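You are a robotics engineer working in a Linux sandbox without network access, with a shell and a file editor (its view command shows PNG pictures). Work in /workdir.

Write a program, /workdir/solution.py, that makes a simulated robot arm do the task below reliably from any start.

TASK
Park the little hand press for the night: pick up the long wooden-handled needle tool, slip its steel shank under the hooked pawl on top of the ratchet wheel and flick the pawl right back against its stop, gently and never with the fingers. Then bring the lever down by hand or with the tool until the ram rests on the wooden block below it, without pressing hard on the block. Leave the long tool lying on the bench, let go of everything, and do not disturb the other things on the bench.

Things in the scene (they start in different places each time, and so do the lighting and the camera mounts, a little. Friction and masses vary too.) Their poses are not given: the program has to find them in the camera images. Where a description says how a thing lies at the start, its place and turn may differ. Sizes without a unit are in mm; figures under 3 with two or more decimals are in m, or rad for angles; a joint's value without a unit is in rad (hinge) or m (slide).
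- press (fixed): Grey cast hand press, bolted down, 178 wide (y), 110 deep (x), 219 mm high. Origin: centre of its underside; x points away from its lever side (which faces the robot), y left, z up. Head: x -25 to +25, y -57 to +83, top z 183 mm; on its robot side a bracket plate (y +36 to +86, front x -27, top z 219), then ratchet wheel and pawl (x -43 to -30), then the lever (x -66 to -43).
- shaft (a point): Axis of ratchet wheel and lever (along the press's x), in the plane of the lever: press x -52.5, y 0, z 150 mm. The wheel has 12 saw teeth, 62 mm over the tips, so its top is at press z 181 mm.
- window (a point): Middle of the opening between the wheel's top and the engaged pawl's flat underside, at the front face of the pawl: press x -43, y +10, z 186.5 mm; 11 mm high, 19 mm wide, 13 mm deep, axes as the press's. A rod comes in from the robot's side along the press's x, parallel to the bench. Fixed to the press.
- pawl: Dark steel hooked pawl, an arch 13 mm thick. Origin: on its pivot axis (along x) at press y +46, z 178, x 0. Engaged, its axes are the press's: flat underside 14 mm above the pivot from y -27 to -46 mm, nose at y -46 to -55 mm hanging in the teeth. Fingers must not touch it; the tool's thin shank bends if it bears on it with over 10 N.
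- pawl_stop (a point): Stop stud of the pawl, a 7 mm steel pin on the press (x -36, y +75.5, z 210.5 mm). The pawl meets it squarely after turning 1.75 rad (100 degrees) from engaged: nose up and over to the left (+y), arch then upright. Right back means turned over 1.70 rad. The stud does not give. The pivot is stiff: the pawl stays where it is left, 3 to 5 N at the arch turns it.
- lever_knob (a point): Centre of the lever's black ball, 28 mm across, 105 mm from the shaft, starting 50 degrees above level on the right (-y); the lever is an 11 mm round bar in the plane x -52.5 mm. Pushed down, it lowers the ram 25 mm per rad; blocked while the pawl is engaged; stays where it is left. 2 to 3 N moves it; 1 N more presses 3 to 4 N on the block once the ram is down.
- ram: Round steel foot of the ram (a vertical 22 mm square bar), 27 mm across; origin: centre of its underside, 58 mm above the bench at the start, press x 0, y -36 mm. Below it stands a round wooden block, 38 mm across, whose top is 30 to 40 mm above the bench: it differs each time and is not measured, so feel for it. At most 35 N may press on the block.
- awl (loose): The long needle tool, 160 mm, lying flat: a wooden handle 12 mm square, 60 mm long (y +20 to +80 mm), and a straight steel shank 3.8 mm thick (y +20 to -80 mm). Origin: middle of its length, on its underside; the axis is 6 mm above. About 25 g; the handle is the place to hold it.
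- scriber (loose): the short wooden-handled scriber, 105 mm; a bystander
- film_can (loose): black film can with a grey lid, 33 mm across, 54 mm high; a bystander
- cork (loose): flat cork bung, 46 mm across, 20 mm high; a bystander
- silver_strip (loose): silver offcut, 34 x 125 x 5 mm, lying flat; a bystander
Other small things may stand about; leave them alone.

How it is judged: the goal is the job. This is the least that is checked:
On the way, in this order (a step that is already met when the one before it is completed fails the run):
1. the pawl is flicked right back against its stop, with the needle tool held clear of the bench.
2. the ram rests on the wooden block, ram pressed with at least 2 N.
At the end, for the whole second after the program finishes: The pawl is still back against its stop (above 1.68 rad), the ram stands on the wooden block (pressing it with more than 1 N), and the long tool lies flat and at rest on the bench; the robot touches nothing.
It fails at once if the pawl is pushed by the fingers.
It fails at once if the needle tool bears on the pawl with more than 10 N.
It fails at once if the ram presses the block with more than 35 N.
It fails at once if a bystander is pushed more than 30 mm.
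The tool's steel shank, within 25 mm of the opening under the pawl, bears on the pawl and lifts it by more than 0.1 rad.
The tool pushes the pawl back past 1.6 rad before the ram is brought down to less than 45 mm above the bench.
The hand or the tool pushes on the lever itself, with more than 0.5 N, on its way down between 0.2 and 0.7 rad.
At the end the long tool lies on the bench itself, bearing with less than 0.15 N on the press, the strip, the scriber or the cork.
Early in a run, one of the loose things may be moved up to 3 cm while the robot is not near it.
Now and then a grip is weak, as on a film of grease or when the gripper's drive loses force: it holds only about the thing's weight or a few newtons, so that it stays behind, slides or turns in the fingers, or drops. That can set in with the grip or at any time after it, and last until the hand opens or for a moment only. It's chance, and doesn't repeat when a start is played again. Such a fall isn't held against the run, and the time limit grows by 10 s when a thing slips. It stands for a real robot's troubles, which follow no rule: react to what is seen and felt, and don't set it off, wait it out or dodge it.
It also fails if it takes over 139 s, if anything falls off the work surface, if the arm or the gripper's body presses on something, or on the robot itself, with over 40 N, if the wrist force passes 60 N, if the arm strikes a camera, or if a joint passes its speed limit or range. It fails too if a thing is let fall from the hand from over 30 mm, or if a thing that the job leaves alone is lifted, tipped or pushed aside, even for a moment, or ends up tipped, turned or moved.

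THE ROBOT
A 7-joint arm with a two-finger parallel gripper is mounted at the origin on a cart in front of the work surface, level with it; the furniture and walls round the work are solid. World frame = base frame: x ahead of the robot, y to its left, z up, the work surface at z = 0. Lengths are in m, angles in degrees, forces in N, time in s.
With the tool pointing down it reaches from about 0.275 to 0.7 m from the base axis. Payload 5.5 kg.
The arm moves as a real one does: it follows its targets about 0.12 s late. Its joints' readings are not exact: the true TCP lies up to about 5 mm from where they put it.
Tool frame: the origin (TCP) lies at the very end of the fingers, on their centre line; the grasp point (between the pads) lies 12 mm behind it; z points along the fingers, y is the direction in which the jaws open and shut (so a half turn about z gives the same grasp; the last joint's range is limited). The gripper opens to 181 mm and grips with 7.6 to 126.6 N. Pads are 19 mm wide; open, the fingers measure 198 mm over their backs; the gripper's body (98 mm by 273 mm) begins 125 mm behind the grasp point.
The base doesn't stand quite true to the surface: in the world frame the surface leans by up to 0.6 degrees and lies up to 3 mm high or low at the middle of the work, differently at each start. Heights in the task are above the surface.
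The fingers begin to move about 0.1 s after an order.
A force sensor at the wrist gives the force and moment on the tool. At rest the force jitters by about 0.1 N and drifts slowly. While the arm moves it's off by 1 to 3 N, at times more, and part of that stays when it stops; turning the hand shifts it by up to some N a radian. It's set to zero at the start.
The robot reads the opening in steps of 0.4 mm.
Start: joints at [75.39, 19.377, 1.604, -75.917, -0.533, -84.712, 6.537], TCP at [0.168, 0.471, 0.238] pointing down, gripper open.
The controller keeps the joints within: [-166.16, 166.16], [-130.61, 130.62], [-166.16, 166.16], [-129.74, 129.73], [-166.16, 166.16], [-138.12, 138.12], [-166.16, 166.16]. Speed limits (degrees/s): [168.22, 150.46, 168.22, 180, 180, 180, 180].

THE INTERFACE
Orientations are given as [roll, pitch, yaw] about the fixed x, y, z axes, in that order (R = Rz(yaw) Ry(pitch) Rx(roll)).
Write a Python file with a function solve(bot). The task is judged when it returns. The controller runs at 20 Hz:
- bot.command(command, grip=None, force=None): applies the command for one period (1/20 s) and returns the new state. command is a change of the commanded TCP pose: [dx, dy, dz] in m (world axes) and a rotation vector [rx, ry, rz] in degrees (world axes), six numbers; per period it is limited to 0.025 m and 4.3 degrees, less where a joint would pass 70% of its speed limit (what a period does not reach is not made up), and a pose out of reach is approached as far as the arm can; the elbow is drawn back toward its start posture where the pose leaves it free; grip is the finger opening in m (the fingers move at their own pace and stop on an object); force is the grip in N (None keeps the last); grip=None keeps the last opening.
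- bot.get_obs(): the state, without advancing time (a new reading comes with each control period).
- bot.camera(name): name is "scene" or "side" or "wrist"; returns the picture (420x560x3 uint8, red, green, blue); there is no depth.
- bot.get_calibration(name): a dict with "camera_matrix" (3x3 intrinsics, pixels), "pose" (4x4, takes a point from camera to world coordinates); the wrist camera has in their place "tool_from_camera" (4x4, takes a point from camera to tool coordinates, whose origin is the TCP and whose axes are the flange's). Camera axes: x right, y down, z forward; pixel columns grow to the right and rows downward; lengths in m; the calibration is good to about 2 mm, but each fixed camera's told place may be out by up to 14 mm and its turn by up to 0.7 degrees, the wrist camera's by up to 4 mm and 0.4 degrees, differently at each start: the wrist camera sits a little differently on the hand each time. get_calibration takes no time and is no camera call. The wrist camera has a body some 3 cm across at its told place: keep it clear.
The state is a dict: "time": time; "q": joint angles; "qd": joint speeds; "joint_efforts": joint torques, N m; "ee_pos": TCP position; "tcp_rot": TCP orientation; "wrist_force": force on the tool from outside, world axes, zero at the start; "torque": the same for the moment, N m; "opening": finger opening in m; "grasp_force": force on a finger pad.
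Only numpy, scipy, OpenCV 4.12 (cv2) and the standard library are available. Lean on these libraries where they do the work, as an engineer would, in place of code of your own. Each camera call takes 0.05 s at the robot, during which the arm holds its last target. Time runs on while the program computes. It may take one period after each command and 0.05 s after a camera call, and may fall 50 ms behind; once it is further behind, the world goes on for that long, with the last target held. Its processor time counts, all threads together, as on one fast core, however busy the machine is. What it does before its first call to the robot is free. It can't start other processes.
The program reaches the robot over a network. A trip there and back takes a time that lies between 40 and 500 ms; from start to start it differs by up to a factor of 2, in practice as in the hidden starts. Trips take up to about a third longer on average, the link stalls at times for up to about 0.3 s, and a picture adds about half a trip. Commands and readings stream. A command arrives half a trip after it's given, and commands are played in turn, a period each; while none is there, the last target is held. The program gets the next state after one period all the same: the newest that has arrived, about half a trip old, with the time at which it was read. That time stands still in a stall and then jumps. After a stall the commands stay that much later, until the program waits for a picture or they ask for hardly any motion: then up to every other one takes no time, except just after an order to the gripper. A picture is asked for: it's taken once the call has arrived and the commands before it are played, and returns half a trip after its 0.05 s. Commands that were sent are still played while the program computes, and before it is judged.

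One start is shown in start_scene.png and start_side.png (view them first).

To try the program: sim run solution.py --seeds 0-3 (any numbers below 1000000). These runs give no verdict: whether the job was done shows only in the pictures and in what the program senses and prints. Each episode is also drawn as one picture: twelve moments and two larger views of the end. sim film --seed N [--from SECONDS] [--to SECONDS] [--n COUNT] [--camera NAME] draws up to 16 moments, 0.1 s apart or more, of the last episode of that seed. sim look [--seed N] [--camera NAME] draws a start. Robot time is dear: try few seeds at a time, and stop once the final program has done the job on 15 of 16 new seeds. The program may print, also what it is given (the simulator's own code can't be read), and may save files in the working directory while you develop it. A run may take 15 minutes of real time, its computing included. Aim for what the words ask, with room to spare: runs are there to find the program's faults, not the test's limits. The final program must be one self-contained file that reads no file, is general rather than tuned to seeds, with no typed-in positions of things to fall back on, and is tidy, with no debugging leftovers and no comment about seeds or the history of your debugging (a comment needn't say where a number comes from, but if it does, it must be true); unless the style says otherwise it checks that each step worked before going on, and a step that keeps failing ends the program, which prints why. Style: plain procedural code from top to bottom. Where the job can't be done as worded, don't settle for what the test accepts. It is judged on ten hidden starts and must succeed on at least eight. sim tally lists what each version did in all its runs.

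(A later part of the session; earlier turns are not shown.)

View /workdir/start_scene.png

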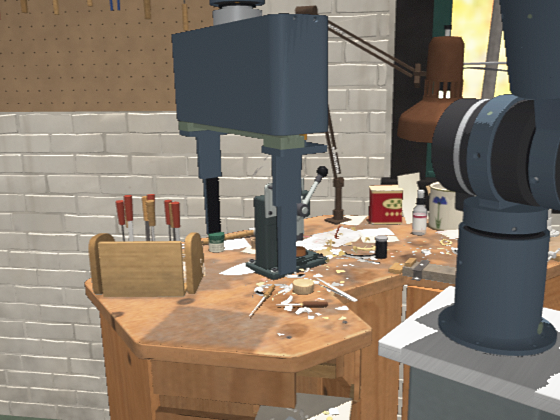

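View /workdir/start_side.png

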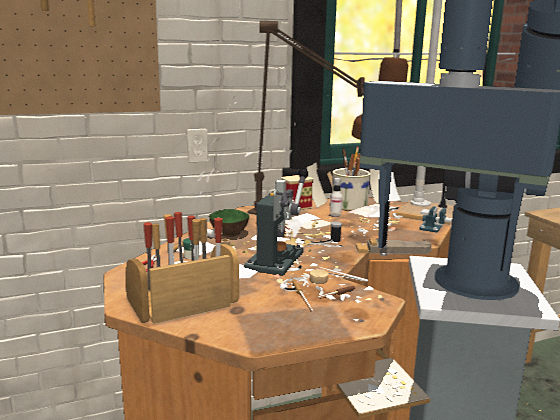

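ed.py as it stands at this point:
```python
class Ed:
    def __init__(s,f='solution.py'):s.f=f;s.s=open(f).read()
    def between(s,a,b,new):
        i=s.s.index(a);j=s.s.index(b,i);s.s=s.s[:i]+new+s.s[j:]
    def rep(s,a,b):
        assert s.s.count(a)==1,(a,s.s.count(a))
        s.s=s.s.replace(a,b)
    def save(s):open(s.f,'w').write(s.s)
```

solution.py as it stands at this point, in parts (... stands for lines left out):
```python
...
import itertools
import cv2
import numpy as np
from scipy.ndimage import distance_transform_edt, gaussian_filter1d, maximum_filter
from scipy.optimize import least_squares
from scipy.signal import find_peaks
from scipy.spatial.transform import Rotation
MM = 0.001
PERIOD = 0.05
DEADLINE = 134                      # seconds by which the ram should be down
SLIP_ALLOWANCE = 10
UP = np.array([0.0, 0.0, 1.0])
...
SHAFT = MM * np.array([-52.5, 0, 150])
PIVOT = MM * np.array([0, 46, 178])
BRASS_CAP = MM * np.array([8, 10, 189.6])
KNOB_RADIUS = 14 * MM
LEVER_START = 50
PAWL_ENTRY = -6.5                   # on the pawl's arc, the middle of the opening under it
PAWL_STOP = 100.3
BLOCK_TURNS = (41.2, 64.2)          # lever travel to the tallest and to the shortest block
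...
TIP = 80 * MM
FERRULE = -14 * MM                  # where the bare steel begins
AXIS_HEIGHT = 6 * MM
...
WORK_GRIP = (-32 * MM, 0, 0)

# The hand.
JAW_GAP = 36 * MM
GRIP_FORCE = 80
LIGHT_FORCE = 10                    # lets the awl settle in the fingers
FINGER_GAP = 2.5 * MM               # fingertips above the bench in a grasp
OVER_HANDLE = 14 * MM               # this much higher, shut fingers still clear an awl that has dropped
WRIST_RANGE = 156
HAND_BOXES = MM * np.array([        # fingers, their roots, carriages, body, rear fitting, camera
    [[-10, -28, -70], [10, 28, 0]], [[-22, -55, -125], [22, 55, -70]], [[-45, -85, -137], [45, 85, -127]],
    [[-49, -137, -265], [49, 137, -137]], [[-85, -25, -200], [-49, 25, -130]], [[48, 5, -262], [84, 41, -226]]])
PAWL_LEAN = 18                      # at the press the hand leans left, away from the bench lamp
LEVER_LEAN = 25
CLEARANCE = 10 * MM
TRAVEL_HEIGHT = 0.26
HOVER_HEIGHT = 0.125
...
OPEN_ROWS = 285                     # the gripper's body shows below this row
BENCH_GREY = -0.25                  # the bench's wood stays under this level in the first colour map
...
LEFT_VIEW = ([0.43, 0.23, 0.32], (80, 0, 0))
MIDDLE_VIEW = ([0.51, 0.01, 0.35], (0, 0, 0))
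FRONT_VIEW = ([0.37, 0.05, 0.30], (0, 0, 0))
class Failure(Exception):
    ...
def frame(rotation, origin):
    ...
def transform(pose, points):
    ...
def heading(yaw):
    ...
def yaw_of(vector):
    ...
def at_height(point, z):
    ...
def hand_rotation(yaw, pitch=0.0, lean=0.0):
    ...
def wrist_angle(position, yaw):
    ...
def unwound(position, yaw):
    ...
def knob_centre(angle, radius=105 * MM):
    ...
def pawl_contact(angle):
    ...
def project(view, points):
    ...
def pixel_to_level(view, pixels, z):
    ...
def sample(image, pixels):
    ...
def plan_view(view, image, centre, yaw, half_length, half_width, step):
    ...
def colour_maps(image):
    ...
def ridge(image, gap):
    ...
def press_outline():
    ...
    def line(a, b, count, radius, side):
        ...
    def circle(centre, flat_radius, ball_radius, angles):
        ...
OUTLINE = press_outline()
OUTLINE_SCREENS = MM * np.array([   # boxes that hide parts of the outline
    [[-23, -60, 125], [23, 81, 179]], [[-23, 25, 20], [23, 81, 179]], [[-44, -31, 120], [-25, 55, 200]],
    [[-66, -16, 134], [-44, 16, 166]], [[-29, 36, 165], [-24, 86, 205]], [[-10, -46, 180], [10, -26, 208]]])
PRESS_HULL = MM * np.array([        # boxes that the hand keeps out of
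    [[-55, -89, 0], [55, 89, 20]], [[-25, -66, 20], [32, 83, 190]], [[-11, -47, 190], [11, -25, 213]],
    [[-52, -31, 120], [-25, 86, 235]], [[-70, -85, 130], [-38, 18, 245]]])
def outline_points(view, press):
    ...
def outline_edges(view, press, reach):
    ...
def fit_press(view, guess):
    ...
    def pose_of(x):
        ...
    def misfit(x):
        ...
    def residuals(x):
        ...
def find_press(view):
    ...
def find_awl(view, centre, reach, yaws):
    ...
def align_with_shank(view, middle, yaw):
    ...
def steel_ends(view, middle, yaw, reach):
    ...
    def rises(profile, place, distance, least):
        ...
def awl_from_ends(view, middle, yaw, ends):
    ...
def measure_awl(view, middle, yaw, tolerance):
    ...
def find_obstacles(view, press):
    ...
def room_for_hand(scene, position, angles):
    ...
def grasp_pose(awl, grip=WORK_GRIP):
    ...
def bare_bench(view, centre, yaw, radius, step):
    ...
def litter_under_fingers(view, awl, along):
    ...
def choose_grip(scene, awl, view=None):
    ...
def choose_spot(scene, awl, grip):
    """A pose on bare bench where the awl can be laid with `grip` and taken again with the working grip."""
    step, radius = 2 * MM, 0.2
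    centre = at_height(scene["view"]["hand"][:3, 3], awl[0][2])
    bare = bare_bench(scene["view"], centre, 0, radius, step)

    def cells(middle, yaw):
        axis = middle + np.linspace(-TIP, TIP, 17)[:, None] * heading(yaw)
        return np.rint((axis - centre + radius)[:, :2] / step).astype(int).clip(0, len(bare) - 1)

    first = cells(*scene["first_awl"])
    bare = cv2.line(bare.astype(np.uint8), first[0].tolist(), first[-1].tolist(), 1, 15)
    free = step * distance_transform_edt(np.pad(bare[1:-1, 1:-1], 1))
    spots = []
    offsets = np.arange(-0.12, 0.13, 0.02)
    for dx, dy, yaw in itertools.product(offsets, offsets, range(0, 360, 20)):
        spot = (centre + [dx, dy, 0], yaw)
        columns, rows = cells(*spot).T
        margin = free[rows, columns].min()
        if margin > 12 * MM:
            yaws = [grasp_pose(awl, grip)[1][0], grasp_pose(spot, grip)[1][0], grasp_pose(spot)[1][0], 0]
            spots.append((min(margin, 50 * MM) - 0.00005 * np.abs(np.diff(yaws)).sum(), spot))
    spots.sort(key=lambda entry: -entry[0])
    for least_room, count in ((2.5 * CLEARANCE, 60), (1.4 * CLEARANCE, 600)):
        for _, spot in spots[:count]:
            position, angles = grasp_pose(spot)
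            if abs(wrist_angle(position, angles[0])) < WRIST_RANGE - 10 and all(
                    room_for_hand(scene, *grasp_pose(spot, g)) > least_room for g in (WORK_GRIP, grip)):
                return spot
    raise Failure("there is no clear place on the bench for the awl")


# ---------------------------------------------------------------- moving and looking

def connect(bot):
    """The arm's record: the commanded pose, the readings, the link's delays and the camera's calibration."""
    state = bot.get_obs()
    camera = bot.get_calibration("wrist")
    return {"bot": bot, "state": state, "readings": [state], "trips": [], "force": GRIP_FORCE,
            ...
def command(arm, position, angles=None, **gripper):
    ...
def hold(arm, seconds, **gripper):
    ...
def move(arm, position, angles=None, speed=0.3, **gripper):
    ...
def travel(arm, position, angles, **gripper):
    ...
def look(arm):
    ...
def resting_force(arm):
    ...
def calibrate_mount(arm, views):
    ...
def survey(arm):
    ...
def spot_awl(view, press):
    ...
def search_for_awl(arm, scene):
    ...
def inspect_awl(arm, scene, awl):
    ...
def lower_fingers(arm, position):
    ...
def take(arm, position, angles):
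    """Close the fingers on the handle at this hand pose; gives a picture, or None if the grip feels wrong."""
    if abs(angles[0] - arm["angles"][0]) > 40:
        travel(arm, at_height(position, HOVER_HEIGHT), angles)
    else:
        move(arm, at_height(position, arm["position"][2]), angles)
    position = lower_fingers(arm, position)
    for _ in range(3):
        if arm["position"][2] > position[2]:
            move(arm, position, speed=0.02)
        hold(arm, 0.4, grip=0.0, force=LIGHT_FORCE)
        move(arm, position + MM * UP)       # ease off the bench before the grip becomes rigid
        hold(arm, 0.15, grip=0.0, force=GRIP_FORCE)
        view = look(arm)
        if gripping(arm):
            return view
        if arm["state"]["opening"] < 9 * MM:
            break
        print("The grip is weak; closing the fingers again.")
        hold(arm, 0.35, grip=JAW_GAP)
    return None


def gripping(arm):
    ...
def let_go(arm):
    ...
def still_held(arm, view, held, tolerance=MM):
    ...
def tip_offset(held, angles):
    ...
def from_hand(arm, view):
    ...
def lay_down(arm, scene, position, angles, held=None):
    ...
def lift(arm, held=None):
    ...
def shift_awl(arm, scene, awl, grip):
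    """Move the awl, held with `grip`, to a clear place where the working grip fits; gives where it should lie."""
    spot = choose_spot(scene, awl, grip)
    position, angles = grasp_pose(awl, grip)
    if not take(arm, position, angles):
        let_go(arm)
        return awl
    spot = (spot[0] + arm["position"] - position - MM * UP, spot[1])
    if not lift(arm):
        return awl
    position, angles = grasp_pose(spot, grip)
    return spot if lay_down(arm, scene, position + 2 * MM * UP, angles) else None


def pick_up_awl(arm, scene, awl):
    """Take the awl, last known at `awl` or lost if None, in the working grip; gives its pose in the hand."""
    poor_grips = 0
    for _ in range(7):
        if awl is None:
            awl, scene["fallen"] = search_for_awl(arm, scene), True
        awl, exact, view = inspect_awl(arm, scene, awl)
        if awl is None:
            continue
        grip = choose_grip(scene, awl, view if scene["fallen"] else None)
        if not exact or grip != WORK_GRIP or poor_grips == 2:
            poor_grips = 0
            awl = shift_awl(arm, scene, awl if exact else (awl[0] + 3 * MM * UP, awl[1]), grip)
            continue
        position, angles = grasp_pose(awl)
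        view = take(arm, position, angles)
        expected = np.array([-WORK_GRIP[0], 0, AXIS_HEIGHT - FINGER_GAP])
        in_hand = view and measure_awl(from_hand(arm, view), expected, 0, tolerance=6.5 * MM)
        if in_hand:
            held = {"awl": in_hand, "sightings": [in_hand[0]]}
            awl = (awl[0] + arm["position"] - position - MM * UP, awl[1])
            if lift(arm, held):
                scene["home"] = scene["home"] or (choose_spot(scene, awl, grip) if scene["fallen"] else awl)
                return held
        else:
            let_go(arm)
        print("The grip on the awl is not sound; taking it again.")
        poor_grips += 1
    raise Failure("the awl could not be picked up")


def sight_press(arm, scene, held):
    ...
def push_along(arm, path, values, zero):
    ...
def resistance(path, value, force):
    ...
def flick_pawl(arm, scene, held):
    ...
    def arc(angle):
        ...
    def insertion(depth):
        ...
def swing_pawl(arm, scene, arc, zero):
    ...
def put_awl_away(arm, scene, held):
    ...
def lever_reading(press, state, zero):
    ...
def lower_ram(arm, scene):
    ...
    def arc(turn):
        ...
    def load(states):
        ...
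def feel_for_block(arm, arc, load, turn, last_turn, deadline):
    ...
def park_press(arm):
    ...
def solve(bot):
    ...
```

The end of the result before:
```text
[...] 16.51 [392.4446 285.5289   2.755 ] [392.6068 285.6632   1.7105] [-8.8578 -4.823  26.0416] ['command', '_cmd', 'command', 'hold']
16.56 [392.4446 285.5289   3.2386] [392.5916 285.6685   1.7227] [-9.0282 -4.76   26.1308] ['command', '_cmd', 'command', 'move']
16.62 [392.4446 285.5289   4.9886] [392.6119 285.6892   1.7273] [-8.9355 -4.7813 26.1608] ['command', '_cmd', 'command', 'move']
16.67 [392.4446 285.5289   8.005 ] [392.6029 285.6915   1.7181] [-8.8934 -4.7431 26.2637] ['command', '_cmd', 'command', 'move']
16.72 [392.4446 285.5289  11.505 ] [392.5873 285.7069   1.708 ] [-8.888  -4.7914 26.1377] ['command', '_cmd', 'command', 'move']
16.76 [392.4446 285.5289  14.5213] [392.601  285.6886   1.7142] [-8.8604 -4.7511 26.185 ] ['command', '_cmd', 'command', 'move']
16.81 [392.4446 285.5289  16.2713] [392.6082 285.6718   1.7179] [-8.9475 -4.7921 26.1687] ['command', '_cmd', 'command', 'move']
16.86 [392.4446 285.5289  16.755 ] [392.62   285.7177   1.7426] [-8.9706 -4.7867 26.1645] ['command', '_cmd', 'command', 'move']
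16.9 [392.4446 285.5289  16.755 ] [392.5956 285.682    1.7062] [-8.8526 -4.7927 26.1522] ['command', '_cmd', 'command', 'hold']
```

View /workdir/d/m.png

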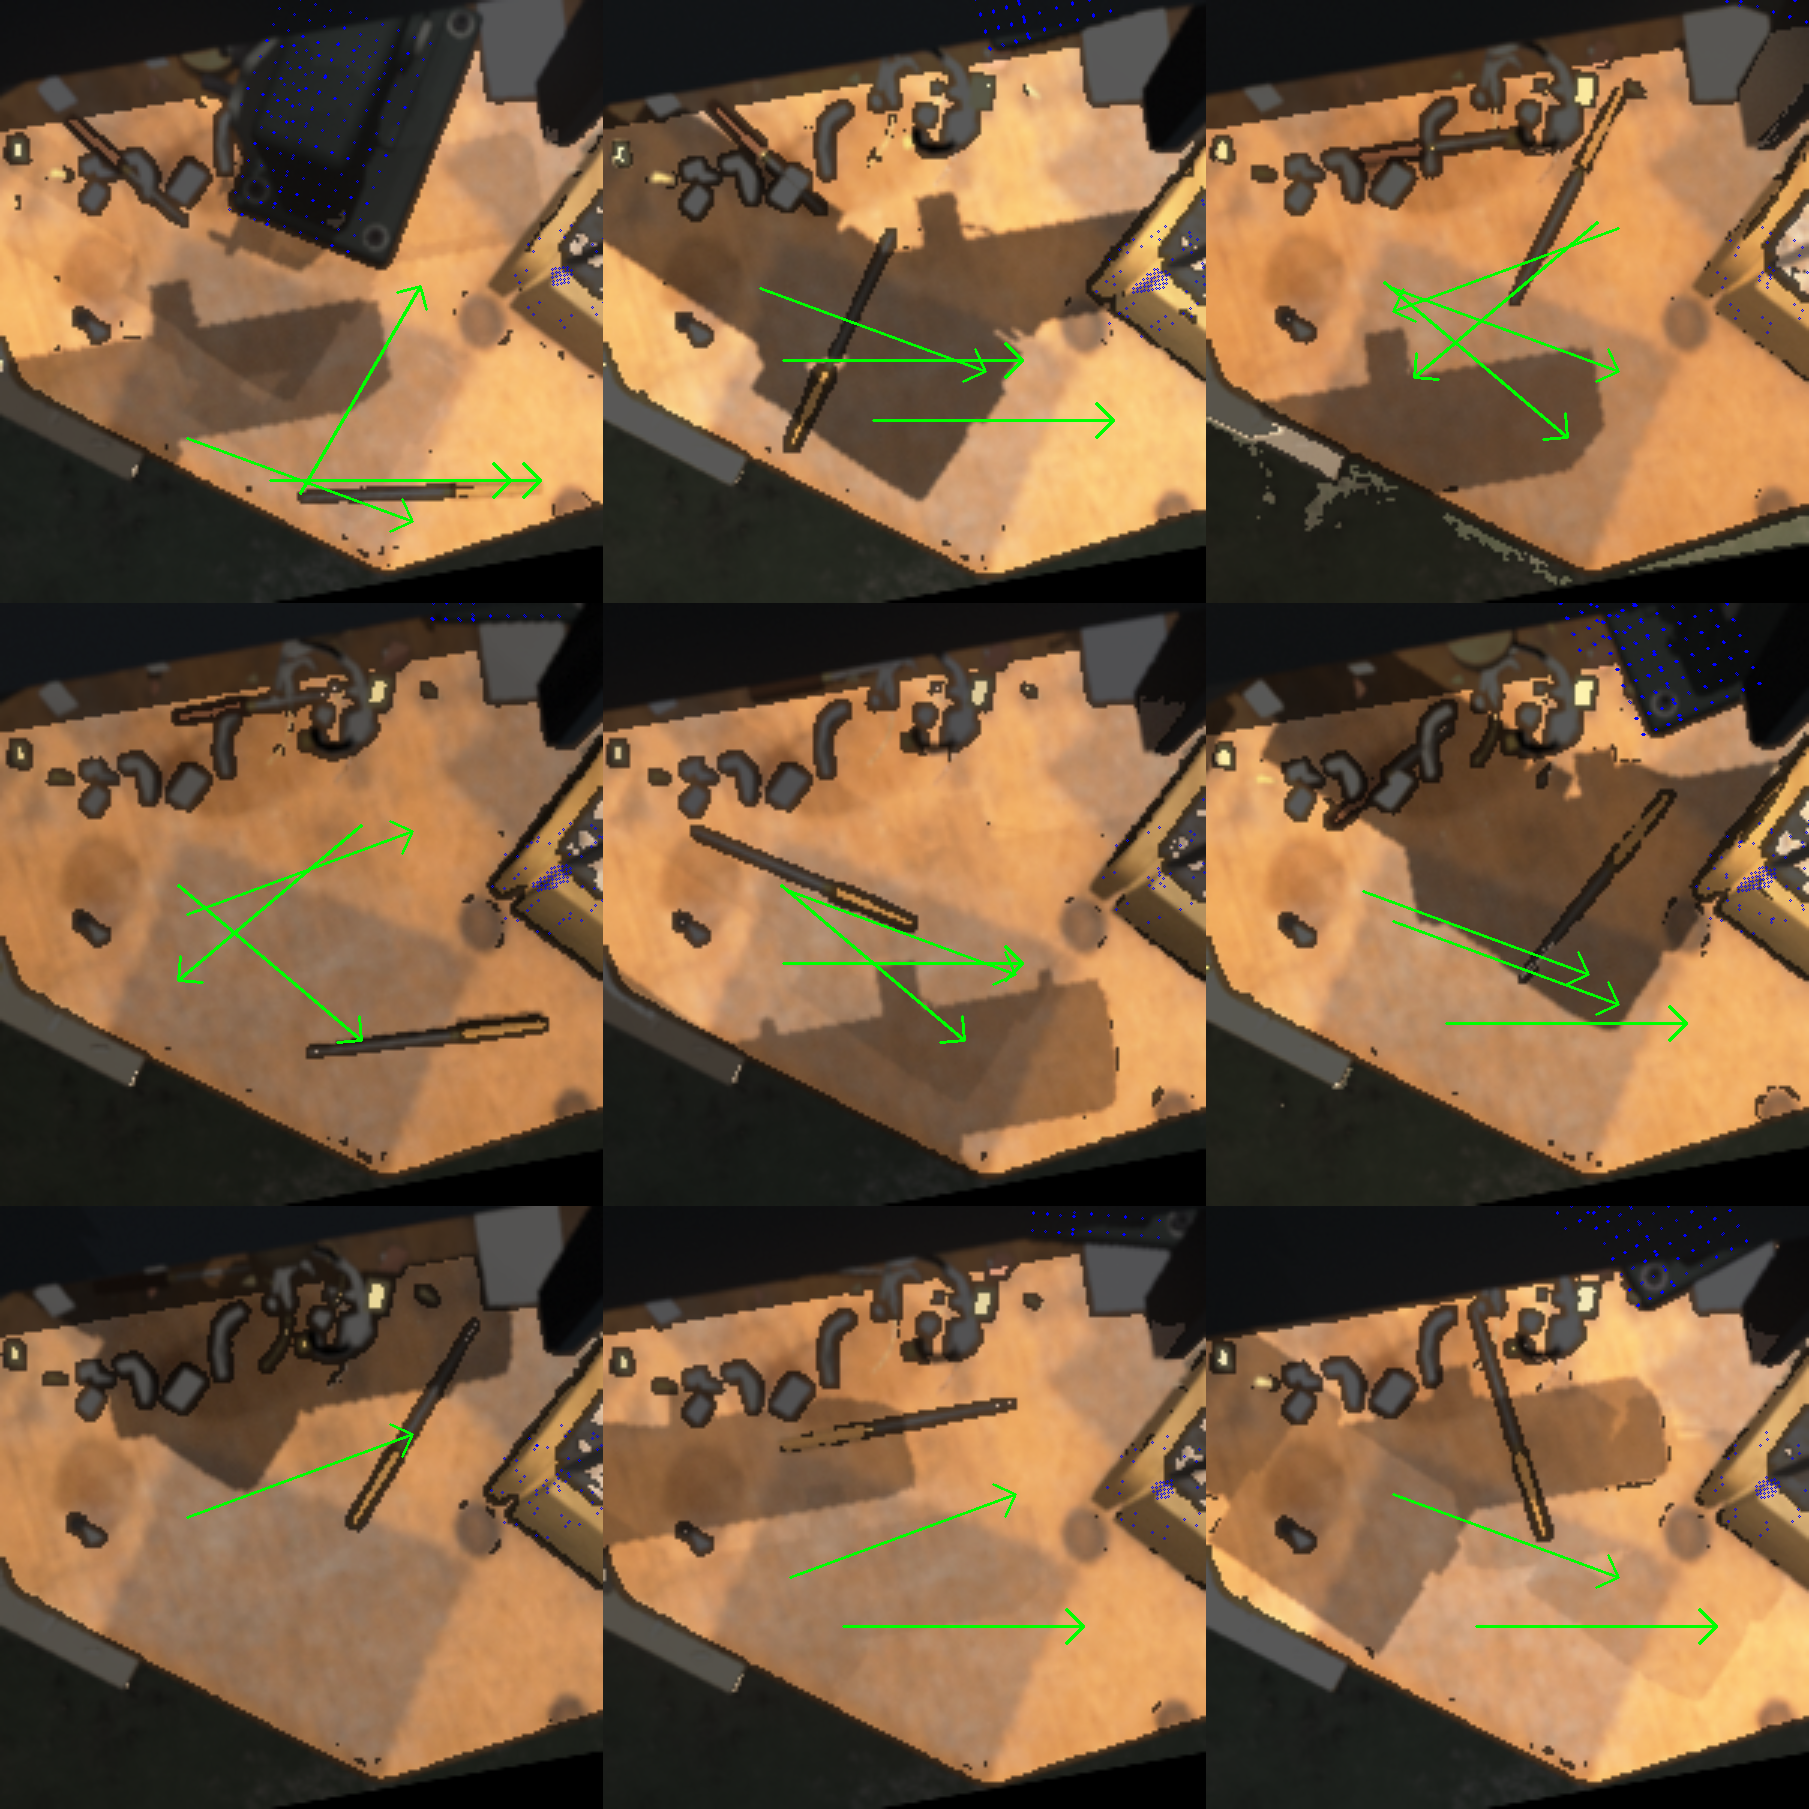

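```bash
cd /workdir; python3 - <<'E'
from ed import Ed
e=Ed()
e.between('    spots.sort(key','# ---------------------------------------------------------------- moving','''    best, chosen = -np.inf, None
    for merit, spot in sorted(spots, key=lambda entry: -entry[0])[:500]:
        room = min(room_for_hand(scene, *grasp_pose(spot, g)) for g in (WORK_GRIP, grip))
        if room > 1.4 * CLEARANCE and merit + min(room, 3 * CLEARANCE) > best:
            best, chosen = merit + min(room, 3 * CLEARANCE), spot
            if room > 3 * CLEARANCE:
                break
    if chosen is None:
        raise Failure("there is no clear place on the bench for the awl")
    return chosen


''')
e.rep('''        if margin > 12 * MM:
''','''        position, angles = grasp_pose(spot)
        if margin > 15 * MM and abs(wrist_angle(position, angles[0])) < WRIST_RANGE - 10:
''')
e.rep('grasp_pose(spot)[1][0], 0]','angles[0], 0]')
e.rep('move(arm, position + MM * UP)       # ease off the bench before the grip becomes rigid','move(arm, position + EASE * UP)')
e.rep('spot[0] + arm["position"] - position - MM * UP','spot[0] + arm["position"] - position - EASE * UP')
e.rep('awl[0] + arm["position"] - position - MM * UP','awl[0] + arm["position"] - position - EASE * UP')
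e.rep('OVER_HANDLE = ','EASE = 2 * MM                       # the hand eases off the bench before its grip becomes rigid\nOVER_HANDLE = ')
e.rep('# this much higher, shut','# this far above a grasp, shut')
e.save()
E
sed -n '/^def choose_spot/,$p' solution.py; head -62 solution.py; awk 'length>120' solution.py
```

```text
def choose_spot(scene, awl, grip):
    """A pose on bare bench where the awl can be laid with `grip` and taken again with the working grip."""
    step, radius = 2 * MM, 0.2
    centre = at_height(scene["view"]["hand"][:3, 3], awl[0][2])
    bare = bare_bench(scene["view"], centre, 0, radius, step)

    def cells(middle, yaw):
        axis = middle + np.linspace(-TIP, TIP, 17)[:, None] * heading(yaw)
        return np.rint((axis - centre + radius)[:, :2] / step).astype(int).clip(0, len(bare) - 1)

    first = cells(*scene["first_awl"])
    bare = cv2.line(bare.astype(np.uint8), first[0].tolist(), first[-1].tolist(), 1, 15)
    free = step * distance_transform_edt(np.pad(bare[1:-1, 1:-1], 1))
    spots = []
    offsets = np.arange(-0.12, 0.13, 0.02)
    for dx, dy, yaw in itertools.product(offsets, offsets, range(0, 360, 20)):
        spot = (centre + [dx, dy, 0], yaw)
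        columns, rows = cells(*spot).T
        margin = free[rows, columns].min()
        position, angles = grasp_pose(spot)
        if margin > 15 * MM and abs(wrist_angle(position, angles[0])) < WRIST_RANGE - 10:
            yaws = [grasp_pose(awl, grip)[1][0], grasp_pose(spot, grip)[1][0], angles[0], 0]
            spots.append((min(margin, 50 * MM) - 0.00005 * np.abs(np.diff(yaws)).sum(), spot))
    best, chosen = -np.inf, None
    for merit, spot in sorted(spots, key=lambda entry: -entry[0])[:500]:
        room = min(room_for_hand(scene, *grasp_pose(spot, g)) for g in (WORK_GRIP, grip))
        if room > 1.4 * CLEARANCE and merit + min(room, 3 * CLEARANCE) > best:
            best, chosen = merit + min(room, 3 * CLEARANCE), spot
            if room > 3 * CLEARANCE:
                break
    if chosen is None:
        raise Failure("there is no clear place on the bench for the awl")
    return chosen


# ---------------------------------------------------------------- moving and looking

def connect(bot):
    """The arm's record: the commanded pose, the readings, the link's delays and the camera's calibration."""
    state = bot.get_obs()
    camera = bot.get_calibration("wrist")
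    return {"bot": bot, "state": state, "readings": [state], "trips": [], "force": GRIP_FORCE,
            "position": np.array(state["ee_pos"]), "angles": np.array([state["tcp_rot"][2], 0.0, 0.0]),
            "K": np.array(camera["camera_matrix"]), "mount": np.array(camera["tool_from_camera"])}


def command(arm, position, angles=None, **gripper):
    """Send one period's step to the given position and hand angles (yaw, pitch, lean)."""
    angles = arm["angles"] if angles is None else angles
    turn = hand_rotation(*angles) * hand_rotation(*arm["angles"]).inv()
    arm["state"] = arm["bot"].command([*(position - arm["position"]), *turn.as_rotvec(degrees=True)], **gripper)
    arm["readings"].append(arm["state"])
    arm.update(position=np.array(position), angles=np.array(angles), force=gripper.get("force", arm["force"]))


def hold(arm, seconds, **gripper):
    for _ in range(round(seconds / PERIOD)):
        command(arm, arm["position"], **gripper)


def move(arm, position, angles=None, speed=0.3, **gripper):
    """Straight move that eases in and out; `speed` is its top speed."""
    start = np.r_[arm["position"], arm["angles"]]
    change = np.r_[position, arm["angles"] if angles is None else angles] - start
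    distance, angle = np.linalg.norm(change[:3]), np.linalg.norm(change[3:])
    ramp = 0.5 if distance > 0.03 or angle > 10 else 0.2
    count = int(max(distance / speed, angle / 78, ramp / 2) / PERIOD) + 1
    pace = np.convolve(np.ones(count), np.hanning(round(ramp / PERIOD) + 2)[1:-1])
    for share in np.cumsum(pace) / pace.sum():
        pose = start + share * change
        command(arm, pose[:3], pose[3:], **gripper)


def travel(arm, position, angles, **gripper):
    """Rise above everything on the bench, cross over to `position` and come down to it."""
    if arm["position"][2] < TRAVEL_HEIGHT - MM:
        move(arm, at_height(arm["position"], TRAVEL_HEIGHT))
    move(arm, at_height(position, max(position[2], TRAVEL_HEIGHT)), angles, **gripper)
    if position[2] < TRAVEL_HEIGHT - MM:
        move(arm, position)


def look(arm):
    """Let the arm come to rest and take a wrist picture; this also waits until all commands are played."""
    hold(arm, 0.35)
    asked = arm["state"]["time"]
    image = arm["bot"].camera("wrist")
    hold(arm, PERIOD)
    arm["trips"].append((arm["state"]["time"] - asked - 2 * PERIOD) / 1.5)
    hand = frame(Rotation.from_euler("xyz", arm["state"]["tcp_rot"], degrees=True), arm["state"]["ee_pos"])
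    return {"image": image.astype(np.float32), "K": arm["K"], "hand": hand, "pose": hand @ arm["mount"]}


def resting_force(arm):
    """The wrist force, averaged over a moment, of an arm that is already at rest."""
    hold(arm, 3 * PERIOD)
    return np.mean([state["wrist_force"] for state in arm["readings"][-4:]], 0)


def calibrate_mount(arm, views):
    """Correct the wrist camera's told place, sideways and in depth, from where it sees the open fingertips."""
    brightest = np.max([view["image"].mean(2) for view in views], 0)
    told = {"K": arm["K"], "pose": arm["mount"]}
    half = arm["state"]["opening"] / 2 + 0.35 * MM
    tips = np.array([np.linspace([-3 * MM, s * half, 0], [4 * MM, s * half, 0], 8) for s in (-1, 1)])
    offsets = np.arange(-14, 14, 0.1)
    seen = []
    for side, pixels in zip((-1, 1), project(told, tips)):
        profile = sample(brightest, pixels[:, None] + offsets[:, None] * [1, 0]).mean(0)
        darkening = -side * gaussian_filter1d(np.log(profile + 60), 8, order=1)
        edges = offsets[find_peaks(darkening, height=0.005)[0]]
        seen.append(pixels[:, 0].mean() + max(edges, key=lambda edge: side * edge, default=0))
    shift = least_squares(lambda s: project(told, tips - [0, *s])[..., 0].mean(1) - seen, [0, 0]).x
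    if np.abs(shift).max() < 8 * MM:
        arm["mount"][1:3, 3] += shift
    for view in views:
        view["pose"] = view["hand"] @ arm["mount"]


# ---------------------------------------------------------------- the steps of the job

def survey(arm):
    """Look over the bench: the press's pose, the tall things, and the awl's rough pose."""
    views = []
    for pose in (LEFT_VIEW, MIDDLE_VIEW):
        move(arm, *pose)
        views.append(look(arm))
    calibrate_mount(arm, views)
    press, match = find_press(views[1])
    for offset in ([-0.06, 0.03, 0], [0.03, 0.05, 0]):
        if match > 0.6:
            break
        move(arm, np.add(MIDDLE_VIEW[0], offset))
        press, match = max((press, match), find_press(look(arm)), key=lambda fit: fit[1])
    if match < 0.45:
        raise Failure("the press was not found")
    scene = {"press": press, "view": views[0], "obstacles": find_obstacles(views[0], press),
             "home": None, "pawl": 0.0, "fallen": False, "deadline": DEADLINE}
    scene["first_awl"] = spot_awl(views[0], press) or search_for_awl(arm, scene)
    return scene


def spot_awl(view, press):
    """Search a whole picture of the bench for the awl."""
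    centre = pixel_to_level(view, [280, 140], press[2, 3] + AXIS_HEIGHT)[0]
    return find_awl(view, centre, 0.25, range(0, 180, 2))


def search_for_awl(arm, scene):
    for pose in (FRONT_VIEW, LEFT_VIEW, MIDDLE_VIEW):
        travel(arm, *pose, grip=0.18)
        awl = spot_awl(look(arm), scene["press"])
        if awl:
            return awl
    raise Failure("the awl was not found on the bench")


def inspect_awl(arm, scene, awl):
    """Hover where the awl should lie; gives its pose (None if not there), whether that is exact, and the picture."""
    hand_yaw = grasp_pose(awl, choose_grip(scene, awl))[1][0]
    ahead = 0.05 - 0.005 * heading(hand_yaw) @ heading(awl[1])
    height = HOVER_HEIGHT
    for _ in range(3):
        target = at_height(awl[0] - ahead * heading(hand_yaw), height)
        if room_for_hand(scene, target, (hand_yaw, 0, 0)) < CLEARANCE:
            target[2] = TRAVEL_HEIGHT
        if np.linalg.norm((target - arm["position"])[:2]) < 0.07 and arm["position"][2] < TRAVEL_HEIGHT:
            move(arm, at_height(arm["position"], max(target[2], arm["position"][2])))
            move(arm, target, (hand_yaw, 0, 0), grip=JAW_GAP)
        else:
            travel(arm, target, (hand_yaw, 0, 0), grip=JAW_GAP)
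        view = look(arm)
        seen = find_awl(view, awl[0], 0.06, awl[1] + np.arange(-30, 31, 1.5))
        measured = seen and measure_awl(view, *seen, tolerance=5 * MM)
        if measured:
            return measured, True, view
        if height > HOVER_HEIGHT:
            break
        # Centre on an awl that was out of place; otherwise try from higher up.
        if not seen or np.linalg.norm(seen[0] - awl[0]) < 12 * MM:
            height += 0.07
        awl = seen or awl
    return seen and align_with_shank(view, *seen), False, view


def lower_fingers(arm, position):
    """Lower the open fingers to `position`, the last bit by feel; gives a higher place if they touch down early."""
    move(arm, position + 14 * MM * UP, speed=0.2)
    move(arm, position + 5 * MM * UP, speed=0.025)
    free = np.median([state["wrist_force"][2] for state in arm["readings"][-10:]])
    for height in np.r_[np.linspace(5, 0, 26), np.zeros(10)]:
        command(arm, position + height * MM * UP)
        if arm["state"]["wrist_force"][2] > free + 6:
            position = at_height(position, arm["state"]["ee_pos"][2] + FINGER_GAP)
            move(arm, position + 8 * MM * UP, speed=0.05)
            hold(arm, 0.3)
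            break
    return position


def take(arm, position, angles):
    """Close the fingers on the handle at this hand pose; gives a picture, or None if the grip feels wrong."""
    if abs(angles[0] - arm["angles"][0]) > 40:
        travel(arm, at_height(position, HOVER_HEIGHT), angles)
    else:
        move(arm, at_height(position, arm["position"][2]), angles)
    position = lower_fingers(arm, position)
    for _ in range(3):
        if arm["position"][2] > position[2]:
            move(arm, position, speed=0.02)
        hold(arm, 0.4, grip=0.0, force=LIGHT_FORCE)
        move(arm, position + EASE * UP)
        hold(arm, 0.15, grip=0.0, force=GRIP_FORCE)
        view = look(arm)
        if gripping(arm):
            return view
        if arm["state"]["opening"] < 9 * MM:
            break
        print("The grip is weak; closing the fingers again.")
        hold(arm, 0.35, grip=JAW_GAP)
    return None


def gripping(arm):
    return 9 * MM < arm["state"]["opening"] < 14.5 * MM and arm["state"]["grasp_force"] > 0.6 * arm["force"]


def let_go(arm):
    hold(arm, 0.5, grip=JAW_GAP)
    move(arm, arm["position"] + 20 * MM * UP, speed=0.08)


def still_held(arm, view, held, tolerance=MM):
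    """Whether the awl sits in the fingers as it did when it was gripped; notes each sighting that agrees."""
    ends = steel_ends(from_hand(arm, view), *held["awl"], reach=4 * MM)
    firm = gripping(arm) and ends is not None and (np.abs(ends - [FERRULE, TIP]) < [3 * MM, tolerance]).all()
    if firm:
        held["sightings"].append(awl_from_ends(from_hand(arm, view), *held["awl"], ends)[0])
    return firm


def tip_offset(held, angles):
    """From the fingertips to the awl's tip, by the sightings so far, with the hand at these angles."""
    tip = np.median(held["sightings"], 0) + TIP * heading(held["awl"][1])
    return (hand_rotation(*angles) * hand_rotation(0).inv()).apply(tip)


def from_hand(arm, view):
    """The same picture, posed as if the hand were at the origin pointing down with no yaw."""
    return dict(view, pose=frame(hand_rotation(0), np.zeros(3)) @ arm["mount"])


def lay_down(arm, scene, position, angles, held=None):
    """Carry the awl to this hand pose and release it; False if it dropped on the way.

    It comes down backward in a light grip, so that a drooping tip would trail along the bench.
    """
    lead = 0.05 * heading(angles[0])
    if room_for_hand(scene, position + lead + 0.04 * UP, angles) < CLEARANCE:
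        lead = np.zeros(3)
    if arm["state"]["opening"] > 2 * MM:
        travel(arm, position + lead + 0.125 * UP, angles)
    if arm["state"]["opening"] < 2 * MM:
        print("The awl has dropped from the fingers.")
        scene["deadline"] = DEADLINE + SLIP_ALLOWANCE
        return False
    move(arm, position + OVER_HANDLE * UP, speed=0.15, grip=0.0, force=LIGHT_FORCE)
    view = look(arm)
    if still_held(arm, view, held, 3 * MM) if held else gripping(arm):
        move(arm, position + MM * UP, speed=0.05)
        hold(arm, 0.15)
    let_go(arm)
    return True


def lift(arm, held=None):
    """Raise the awl just off the bench and check the grip; lets go again if it is not sound."""
    move(arm, arm["position"] + OVER_HANDLE * UP, speed=0.08)
    view = look(arm)
    sound = still_held(arm, view, held) if held else gripping(arm)
    if not sound:
        let_go(arm)
    return sound


def shift_awl(arm, scene, awl, grip):
    """Move the awl, held with `grip`, to a clear place where the working grip fits; gives where it should lie."""
    spot = choose_spot(scene, awl, grip)
    position, angles = grasp_pose(awl, grip)
    if not take(arm, position, angles):
        let_go(arm)
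        return awl
    spot = (spot[0] + arm["position"] - position - EASE * UP, spot[1])
    if not lift(arm):
        return awl
    position, angles = grasp_pose(spot, grip)
    return spot if lay_down(arm, scene, position + 2 * MM * UP, angles) else None


def pick_up_awl(arm, scene, awl):
    """Take the awl, last known at `awl` or lost if None, in the working grip; gives its pose in the hand."""
    poor_grips = 0
    for _ in range(7):
        if awl is None:
            awl, scene["fallen"] = search_for_awl(arm, scene), True
        awl, exact, view = inspect_awl(arm, scene, awl)
        if awl is None:
            continue
        grip = choose_grip(scene, awl, view if scene["fallen"] else None)
        if not exact or grip != WORK_GRIP or poor_grips == 2:
            poor_grips = 0
            awl = shift_awl(arm, scene, awl if exact else (awl[0] + 3 * MM * UP, awl[1]), grip)
            continue
        position, angles = grasp_pose(awl)
        view = take(arm, position, angles)
        expected = np.array([-WORK_GRIP[0], 0, AXIS_HEIGHT - FINGER_GAP])
        in_hand = view and measure_awl(from_hand(arm, view), expected, 0, tolerance=6.5 * MM)
        if in_hand:
            held = {"awl": in_hand, "sightings": [in_hand[0]]}
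            awl = (awl[0] + arm["position"] - position - EASE * UP, awl[1])
            if lift(arm, held):
                scene["home"] = scene["home"] or (choose_spot(scene, awl, grip) if scene["fallen"] else awl)
                return held
        else:
            let_go(arm)
        print("The grip on the awl is not sound; taking it again.")
        poor_grips += 1
    raise Failure("the awl could not be picked up")


def sight_press(arm, scene, held):
    """Hold the awl over the press and measure both in one picture; False if the awl has slipped."""
    start = at_height(transform(scene["press"], MM * np.array([-125, 45, 0])), TRAVEL_HEIGHT)
    travel(arm, start, (yaw_of(scene["press"][:3, 0]), 0, PAWL_LEAN))
    height = 250 if scene["pawl"] > 0 else 238      # a pawl that is part way over stands taller
    seen_firm = fitted = False
    for place in ([-104, 40, height], [-110, 55, height + 2], [-98, 20, height + 8]):
        move(arm, transform(scene["press"], MM * np.array(place)), speed=0.1)
        view = look(arm)
        if not gripping(arm):
            return False
        seen_firm = seen_firm or still_held(arm, view, held)
        if not fitted:
            press, match = fit_press(view, scene["press"])
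            fitted = match > 0.55
            scene["press"] = press if fitted else scene["press"]
        if seen_firm and fitted:
            return True
    if not fitted:
        raise Failure("the press could not be measured from close by")
    return False


def push_along(arm, path, values, zero):
    """Follow path(value), a period per value; yields the value, the resistance to the motion and the whole force."""
    recent = []
    for value in values:
        command(arm, path(value))
        recent = recent[-3:] + [arm["state"]["wrist_force"] - zero]
        force = np.mean(recent, 0)
        yield value, resistance(path, value, force), np.linalg.norm(force)


def resistance(path, value, force):
    direction = path(value + 0.001) - path(value)
    return -force @ direction / np.linalg.norm(direction)


def flick_pawl(arm, scene, held):
    """Slip the shank under the pawl, swing it back until the stop is felt, and withdraw; True if it was felt."""
    press = scene["press"].copy()
    angles, inward = (yaw_of(press[:3, 0]), 0, PAWL_LEAN), press[:3, 0]
    tip = tip_offset(held, angles)

    def arc(angle):
        return transform(press, pawl_contact(angle)) - tip

    def insertion(depth):
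        return arc(PAWL_ENTRY) + depth * MM * inward

    move(arm, at_height(insertion(-28), arm["position"][2]) + 0.02 * press[:3, 1], angles, speed=0.2)
    move(arm, insertion(-28), speed=0.15)
    move(arm, insertion(-16), speed=0.04)
    view = look(arm)
    angle, at_stop = PAWL_ENTRY, False
    if still_held(arm, view, held, 1.5 * MM):
        # The joints' play has moved the hand a little on the way down; this picture shows by how much.
        closer, match = fit_press(view, press)
        if match > 0.5:
            error = transform(closer, pawl_contact(0)) - transform(press, pawl_contact(0))
            press[:3, 3] += 0.7 * error.clip(-3 * MM, 3 * MM)
        zero = resting_force(arm)
        depths = np.r_[np.arange(-16, -13, 0.35), np.arange(-13, -7, 0.18), np.arange(-7, 0.1, 0.35)]
        if any(drag > 3 for _, drag, _ in push_along(arm, insertion, depths, zero)):
            print("The awl's tip met something on its way under the pawl.")
        else:
            angle, at_stop = swing_pawl(arm, scene, arc, zero)
            move(arm, arc(max(angle - 8, PAWL_ENTRY)), speed=0.02)
    move(arm, arm["position"] - 28 * MM * inward, speed=0.05)
    return at_stop


def swing_pawl(arm, scene, arc, zero):
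    """Lift the pawl along its arc, feeling it all the way; gives the angle reached and whether it is at the stop."""
    slowing = PAWL_STOP - 2.5 - np.cumsum(np.linspace(0.1, 0.7, 20))[::-1]
    angles = np.r_[np.arange(PAWL_ENTRY, slowing[0], 0.7), slowing]
    drags, slack = [], 0
    for angle, drag, force in push_along(arm, arc, angles, zero):
        drags.append(drag)
        slack = slack + 1 if drag < 0.7 and scene["pawl"] + 20 < angle < slowing[0] else 0
        if slack > 5 or force > 7 or not gripping(arm):
            print(f"The pawl did not follow the awl at {angle:.0f} degrees (force {force:.1f} N).")
            scene["pawl"] = max(scene["pawl"], angle)
            return angle, False
    sliding = np.median(drags[-45:-10])
    if sliding < 1.2:       # an earlier try left the pawl nearly back: allow for the stiffest pivot
        sliding = 3.5
    while angle < PAWL_STOP + 12 and gripping(arm):
        for angle, drag, force in push_along(arm, arc, np.arange(angle + 0.1, PAWL_STOP + 12.3, 0.09), zero):
            if drag > sliding + 1.4 or force > 7:
                break
        look(arm)
        rest = resting_force(arm) - zero
        extra, force = resistance(arc, angle, rest) - sliding, np.linalg.norm(rest)
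        if extra > (2 if angle > PAWL_STOP + 1.5 else 2.8) or force > 7:
            print(f"Stop felt at {angle:.1f} degrees: {force:.1f} N, against {sliding:.1f} N on the way.")
            return angle, angle > PAWL_STOP - 2.5
        angle += 0.5
    scene["pawl"] = PAWL_STOP
    return angle, False


def put_awl_away(arm, scene, held):
    """Lay the awl at its place on the bench; gives that pose, or None if the awl has dropped."""
    return scene["home"] if lay_down(arm, scene, *grasp_pose(scene["home"]), held) else None


def lever_reading(press, state, zero):
    """The force at the knob that turns the lever down, from the hand's moment about the shaft."""
    reach = transform(np.linalg.inv(press), state["ee_pos"]) - SHAFT
    return -np.cross(reach, (state["wrist_force"] - zero) @ press[:3, :3])[0] / (105 * MM)


def lower_ram(arm, scene):
    """Push the knob down with the fingertips, until the ram is felt on the block."""
    press = scene["press"]
    angles = (yaw_of(press[:3, 0]) + 90, -LEVER_LEAN, 0)
    fingers = hand_rotation(*angles).apply(UP)

    def arc(turn):
        return transform(press, knob_centre(LEVER_START - turn)) - KNOB_RADIUS * fingers

    def load(states):
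        return np.array([lever_reading(press, state, zero) for state in states])

    travel(arm, transform(press, MM * np.array([-70, 80, 285])), angles, grip=8 * MM, force=40)
    move(arm, arc(-6) - 20 * MM * fingers)
    move(arm, arc(-6), speed=0.08)
    look(arm)
    zero = resting_force(arm)
    try:
        for turn in np.arange(-6, 12, 0.25):
            command(arm, arc(turn))
            if load(arm["readings"][-2:]).min() > 1.3:
                break
        else:
            raise Failure("the lever's knob was not felt")
        turns = np.arange(-6, 12, 0.1)
        misses = [(arc(t) - arm["readings"][-2]["ee_pos"]) @ fingers for t in turns]
        offset = np.interp(0, misses, turns)
        # The pace tapers so that the arm does not overshoot into the tallest block.
        while turn < BLOCK_TURNS[0] + offset - 2:
            turn += np.clip((BLOCK_TURNS[0] + offset - 1.5 - turn) / 10, 0.05, 0.6)
            command(arm, arc(turn))
            if load(arm["readings"][-2:]).min() > 8:
                raise Failure("the lever is blocked")
        feel_for_block(arm, arc, load, turn, BLOCK_TURNS[1] + offset + 4, scene["deadline"])
    finally:
        move(arm, arm["position"] - 25 * MM * fingers, speed=0.1)


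def feel_for_block(arm, arc, load, turn, last_turn, deadline):
    """Creep on until the lever's load rises, back off at once, and check that the rise was real.

    The block is stiff, so the pace keeps the travel that is under way in the link to about half a millimetre.
    """
    pace = 0.3 / (np.median(arm["trips"]) + 0.17)
    drags, rise = list(load(arm["readings"][-40:])), 0.9
    for _ in range(6):
        while load(arm["readings"][-2:]).min() < np.median(drags[-60:]) + rise:
            if turn > last_turn:
                raise Failure("the ram did not meet the block")
            now, before = arm["state"]["time"], arm["readings"][-3]["time"]
            if now > before:
                needed = (last_turn - 3 - turn) / max(deadline - now, 1)
                turn += PERIOD * np.clip(needed, pace, 1.45 * pace)
                drags += [drag for drag in load([arm["state"]]) if drag > 1]
            command(arm, arc(turn))
        first = len(arm["readings"]) - 1
        move(arm, arc(turn - 5), speed=0.05)
        hold(arm, 0.5)
        look(arm)
        low = arm["readings"][first]["ee_pos"][2] + 0.3 * MM
        pressed = load(state for state in arm["readings"][first:] if state["ee_pos"][2] < low)
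        extra = np.sort(pressed)[-2:].mean() - np.median(drags[-60:])
        if extra > 2:
            print(f"Block felt after {turn:.1f} degrees: {extra:.1f} N more on the knob.")
            return
        turn, rise = turn - 1.5, min(rise + 0.3, 1.8)
        move(arm, arc(turn), speed=0.005)
    raise Failure("the block could not be felt for certain")


def park_press(arm):
    scene = survey(arm)
    awl = scene["first_awl"]
    for _ in range(4):
        held = pick_up_awl(arm, scene, awl)
        flicked = sight_press(arm, scene, held) and flick_pawl(arm, scene, held)
        awl = put_awl_away(arm, scene, held)
        if flicked:
            break
        print("The pawl is not back yet; taking a fresh grip on the awl.")
    else:
        raise Failure("the pawl could not be flicked back to its stop")
    for _ in range(3):
        lying = awl and inspect_awl(arm, scene, awl)[0]
        if lying and np.linalg.norm(lying[0] - scene["home"][0]) < 25 * MM:
            break
        awl = put_awl_away(arm, scene, pick_up_awl(arm, scene, lying))
    else:
        raise Failure("the awl could not be laid on the bench")
    lower_ram(arm, scene)


def solve(bot):
    arm = connect(bot)
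    try:
        park_press(arm)
        print("The press is parked.")
    except Failure as reason:
        print(f"Stopped: {reason}.")
    hold(arm, 0.3)
"""Park the hand press: flick the pawl back with the awl, lay the awl down, lower the ram onto the block.

Everything is measured with the wrist camera, so that most errors of its mount and of the joints cancel
between the awl and the press. Lengths are in metres unless scaled by MM; angles are in degrees.
"""
import itertools

import cv2
import numpy as np
from scipy.ndimage import distance_transform_edt, gaussian_filter1d, maximum_filter
from scipy.optimize import least_squares
from scipy.signal import find_peaks
from scipy.spatial.transform import Rotation

MM = 0.001
PERIOD = 0.05
DEADLINE = 134                      # seconds by which the ram should be down
SLIP_ALLOWANCE = 10
UP = np.array([0.0, 0.0, 1.0])

# The press, in its own frame.
SHAFT = MM * np.array([-52.5, 0, 150])
PIVOT = MM * np.array([0, 46, 178])
BRASS_CAP = MM * np.array([8, 10, 189.6])
KNOB_RADIUS = 14 * MM
LEVER_START = 50
PAWL_ENTRY = -6.5                   # on the pawl's arc, the middle of the opening under it
PAWL_STOP = 100.3
BLOCK_TURNS = (41.2, 64.2)          # lever travel to the tallest and to the shortest block

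# The awl, along its axis from its middle toward its tip.
TIP = 80 * MM
FERRULE = -14 * MM                  # where the bare steel begins
AXIS_HEIGHT = 6 * MM
# A grip is (place along the awl, turn of the hand, pitch of the hand). This one keeps the tip in the camera's view.
WORK_GRIP = (-32 * MM, 0, 0)

# The hand.
JAW_GAP = 36 * MM
GRIP_FORCE = 80
LIGHT_FORCE = 10                    # lets the awl settle in the fingers
FINGER_GAP = 2.5 * MM               # fingertips above the bench in a grasp
EASE = 2 * MM                       # the hand eases off the bench before its grip becomes rigid
OVER_HANDLE = 14 * MM               # this far above a grasp, shut fingers still clear an awl that has dropped
WRIST_RANGE = 156
HAND_BOXES = MM * np.array([        # fingers, their roots, carriages, body, rear fitting, camera
    [[-10, -28, -70], [10, 28, 0]], [[-22, -55, -125], [22, 55, -70]], [[-45, -85, -137], [45, 85, -127]],
    [[-49, -137, -265], [49, 137, -137]], [[-85, -25, -200], [-49, 25, -130]], [[48, 5, -262], [84, 41, -226]]])
PAWL_LEAN = 18                      # at the press the hand leans left, away from the bench lamp
LEVER_LEAN = 25
CLEARANCE = 10 * MM
TRAVEL_HEIGHT = 0.26
HOVER_HEIGHT = 0.125

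# The wrist picture.
OPEN_ROWS = 285                     # the gripper's body shows below this row
BENCH_GREY = -0.25                  # the bench's wood stays under this level in the first colour map

# Hand poses (position, angles) from which the bench is searched.
LEFT_VIEW = ([0.43, 0.23, 0.32], (80, 0, 0))
MIDDLE_VIEW = ([0.51, 0.01, 0.35], (0, 0, 0))
FRONT_VIEW = ([0.37, 0.05, 0.30], (0, 0, 0))
```

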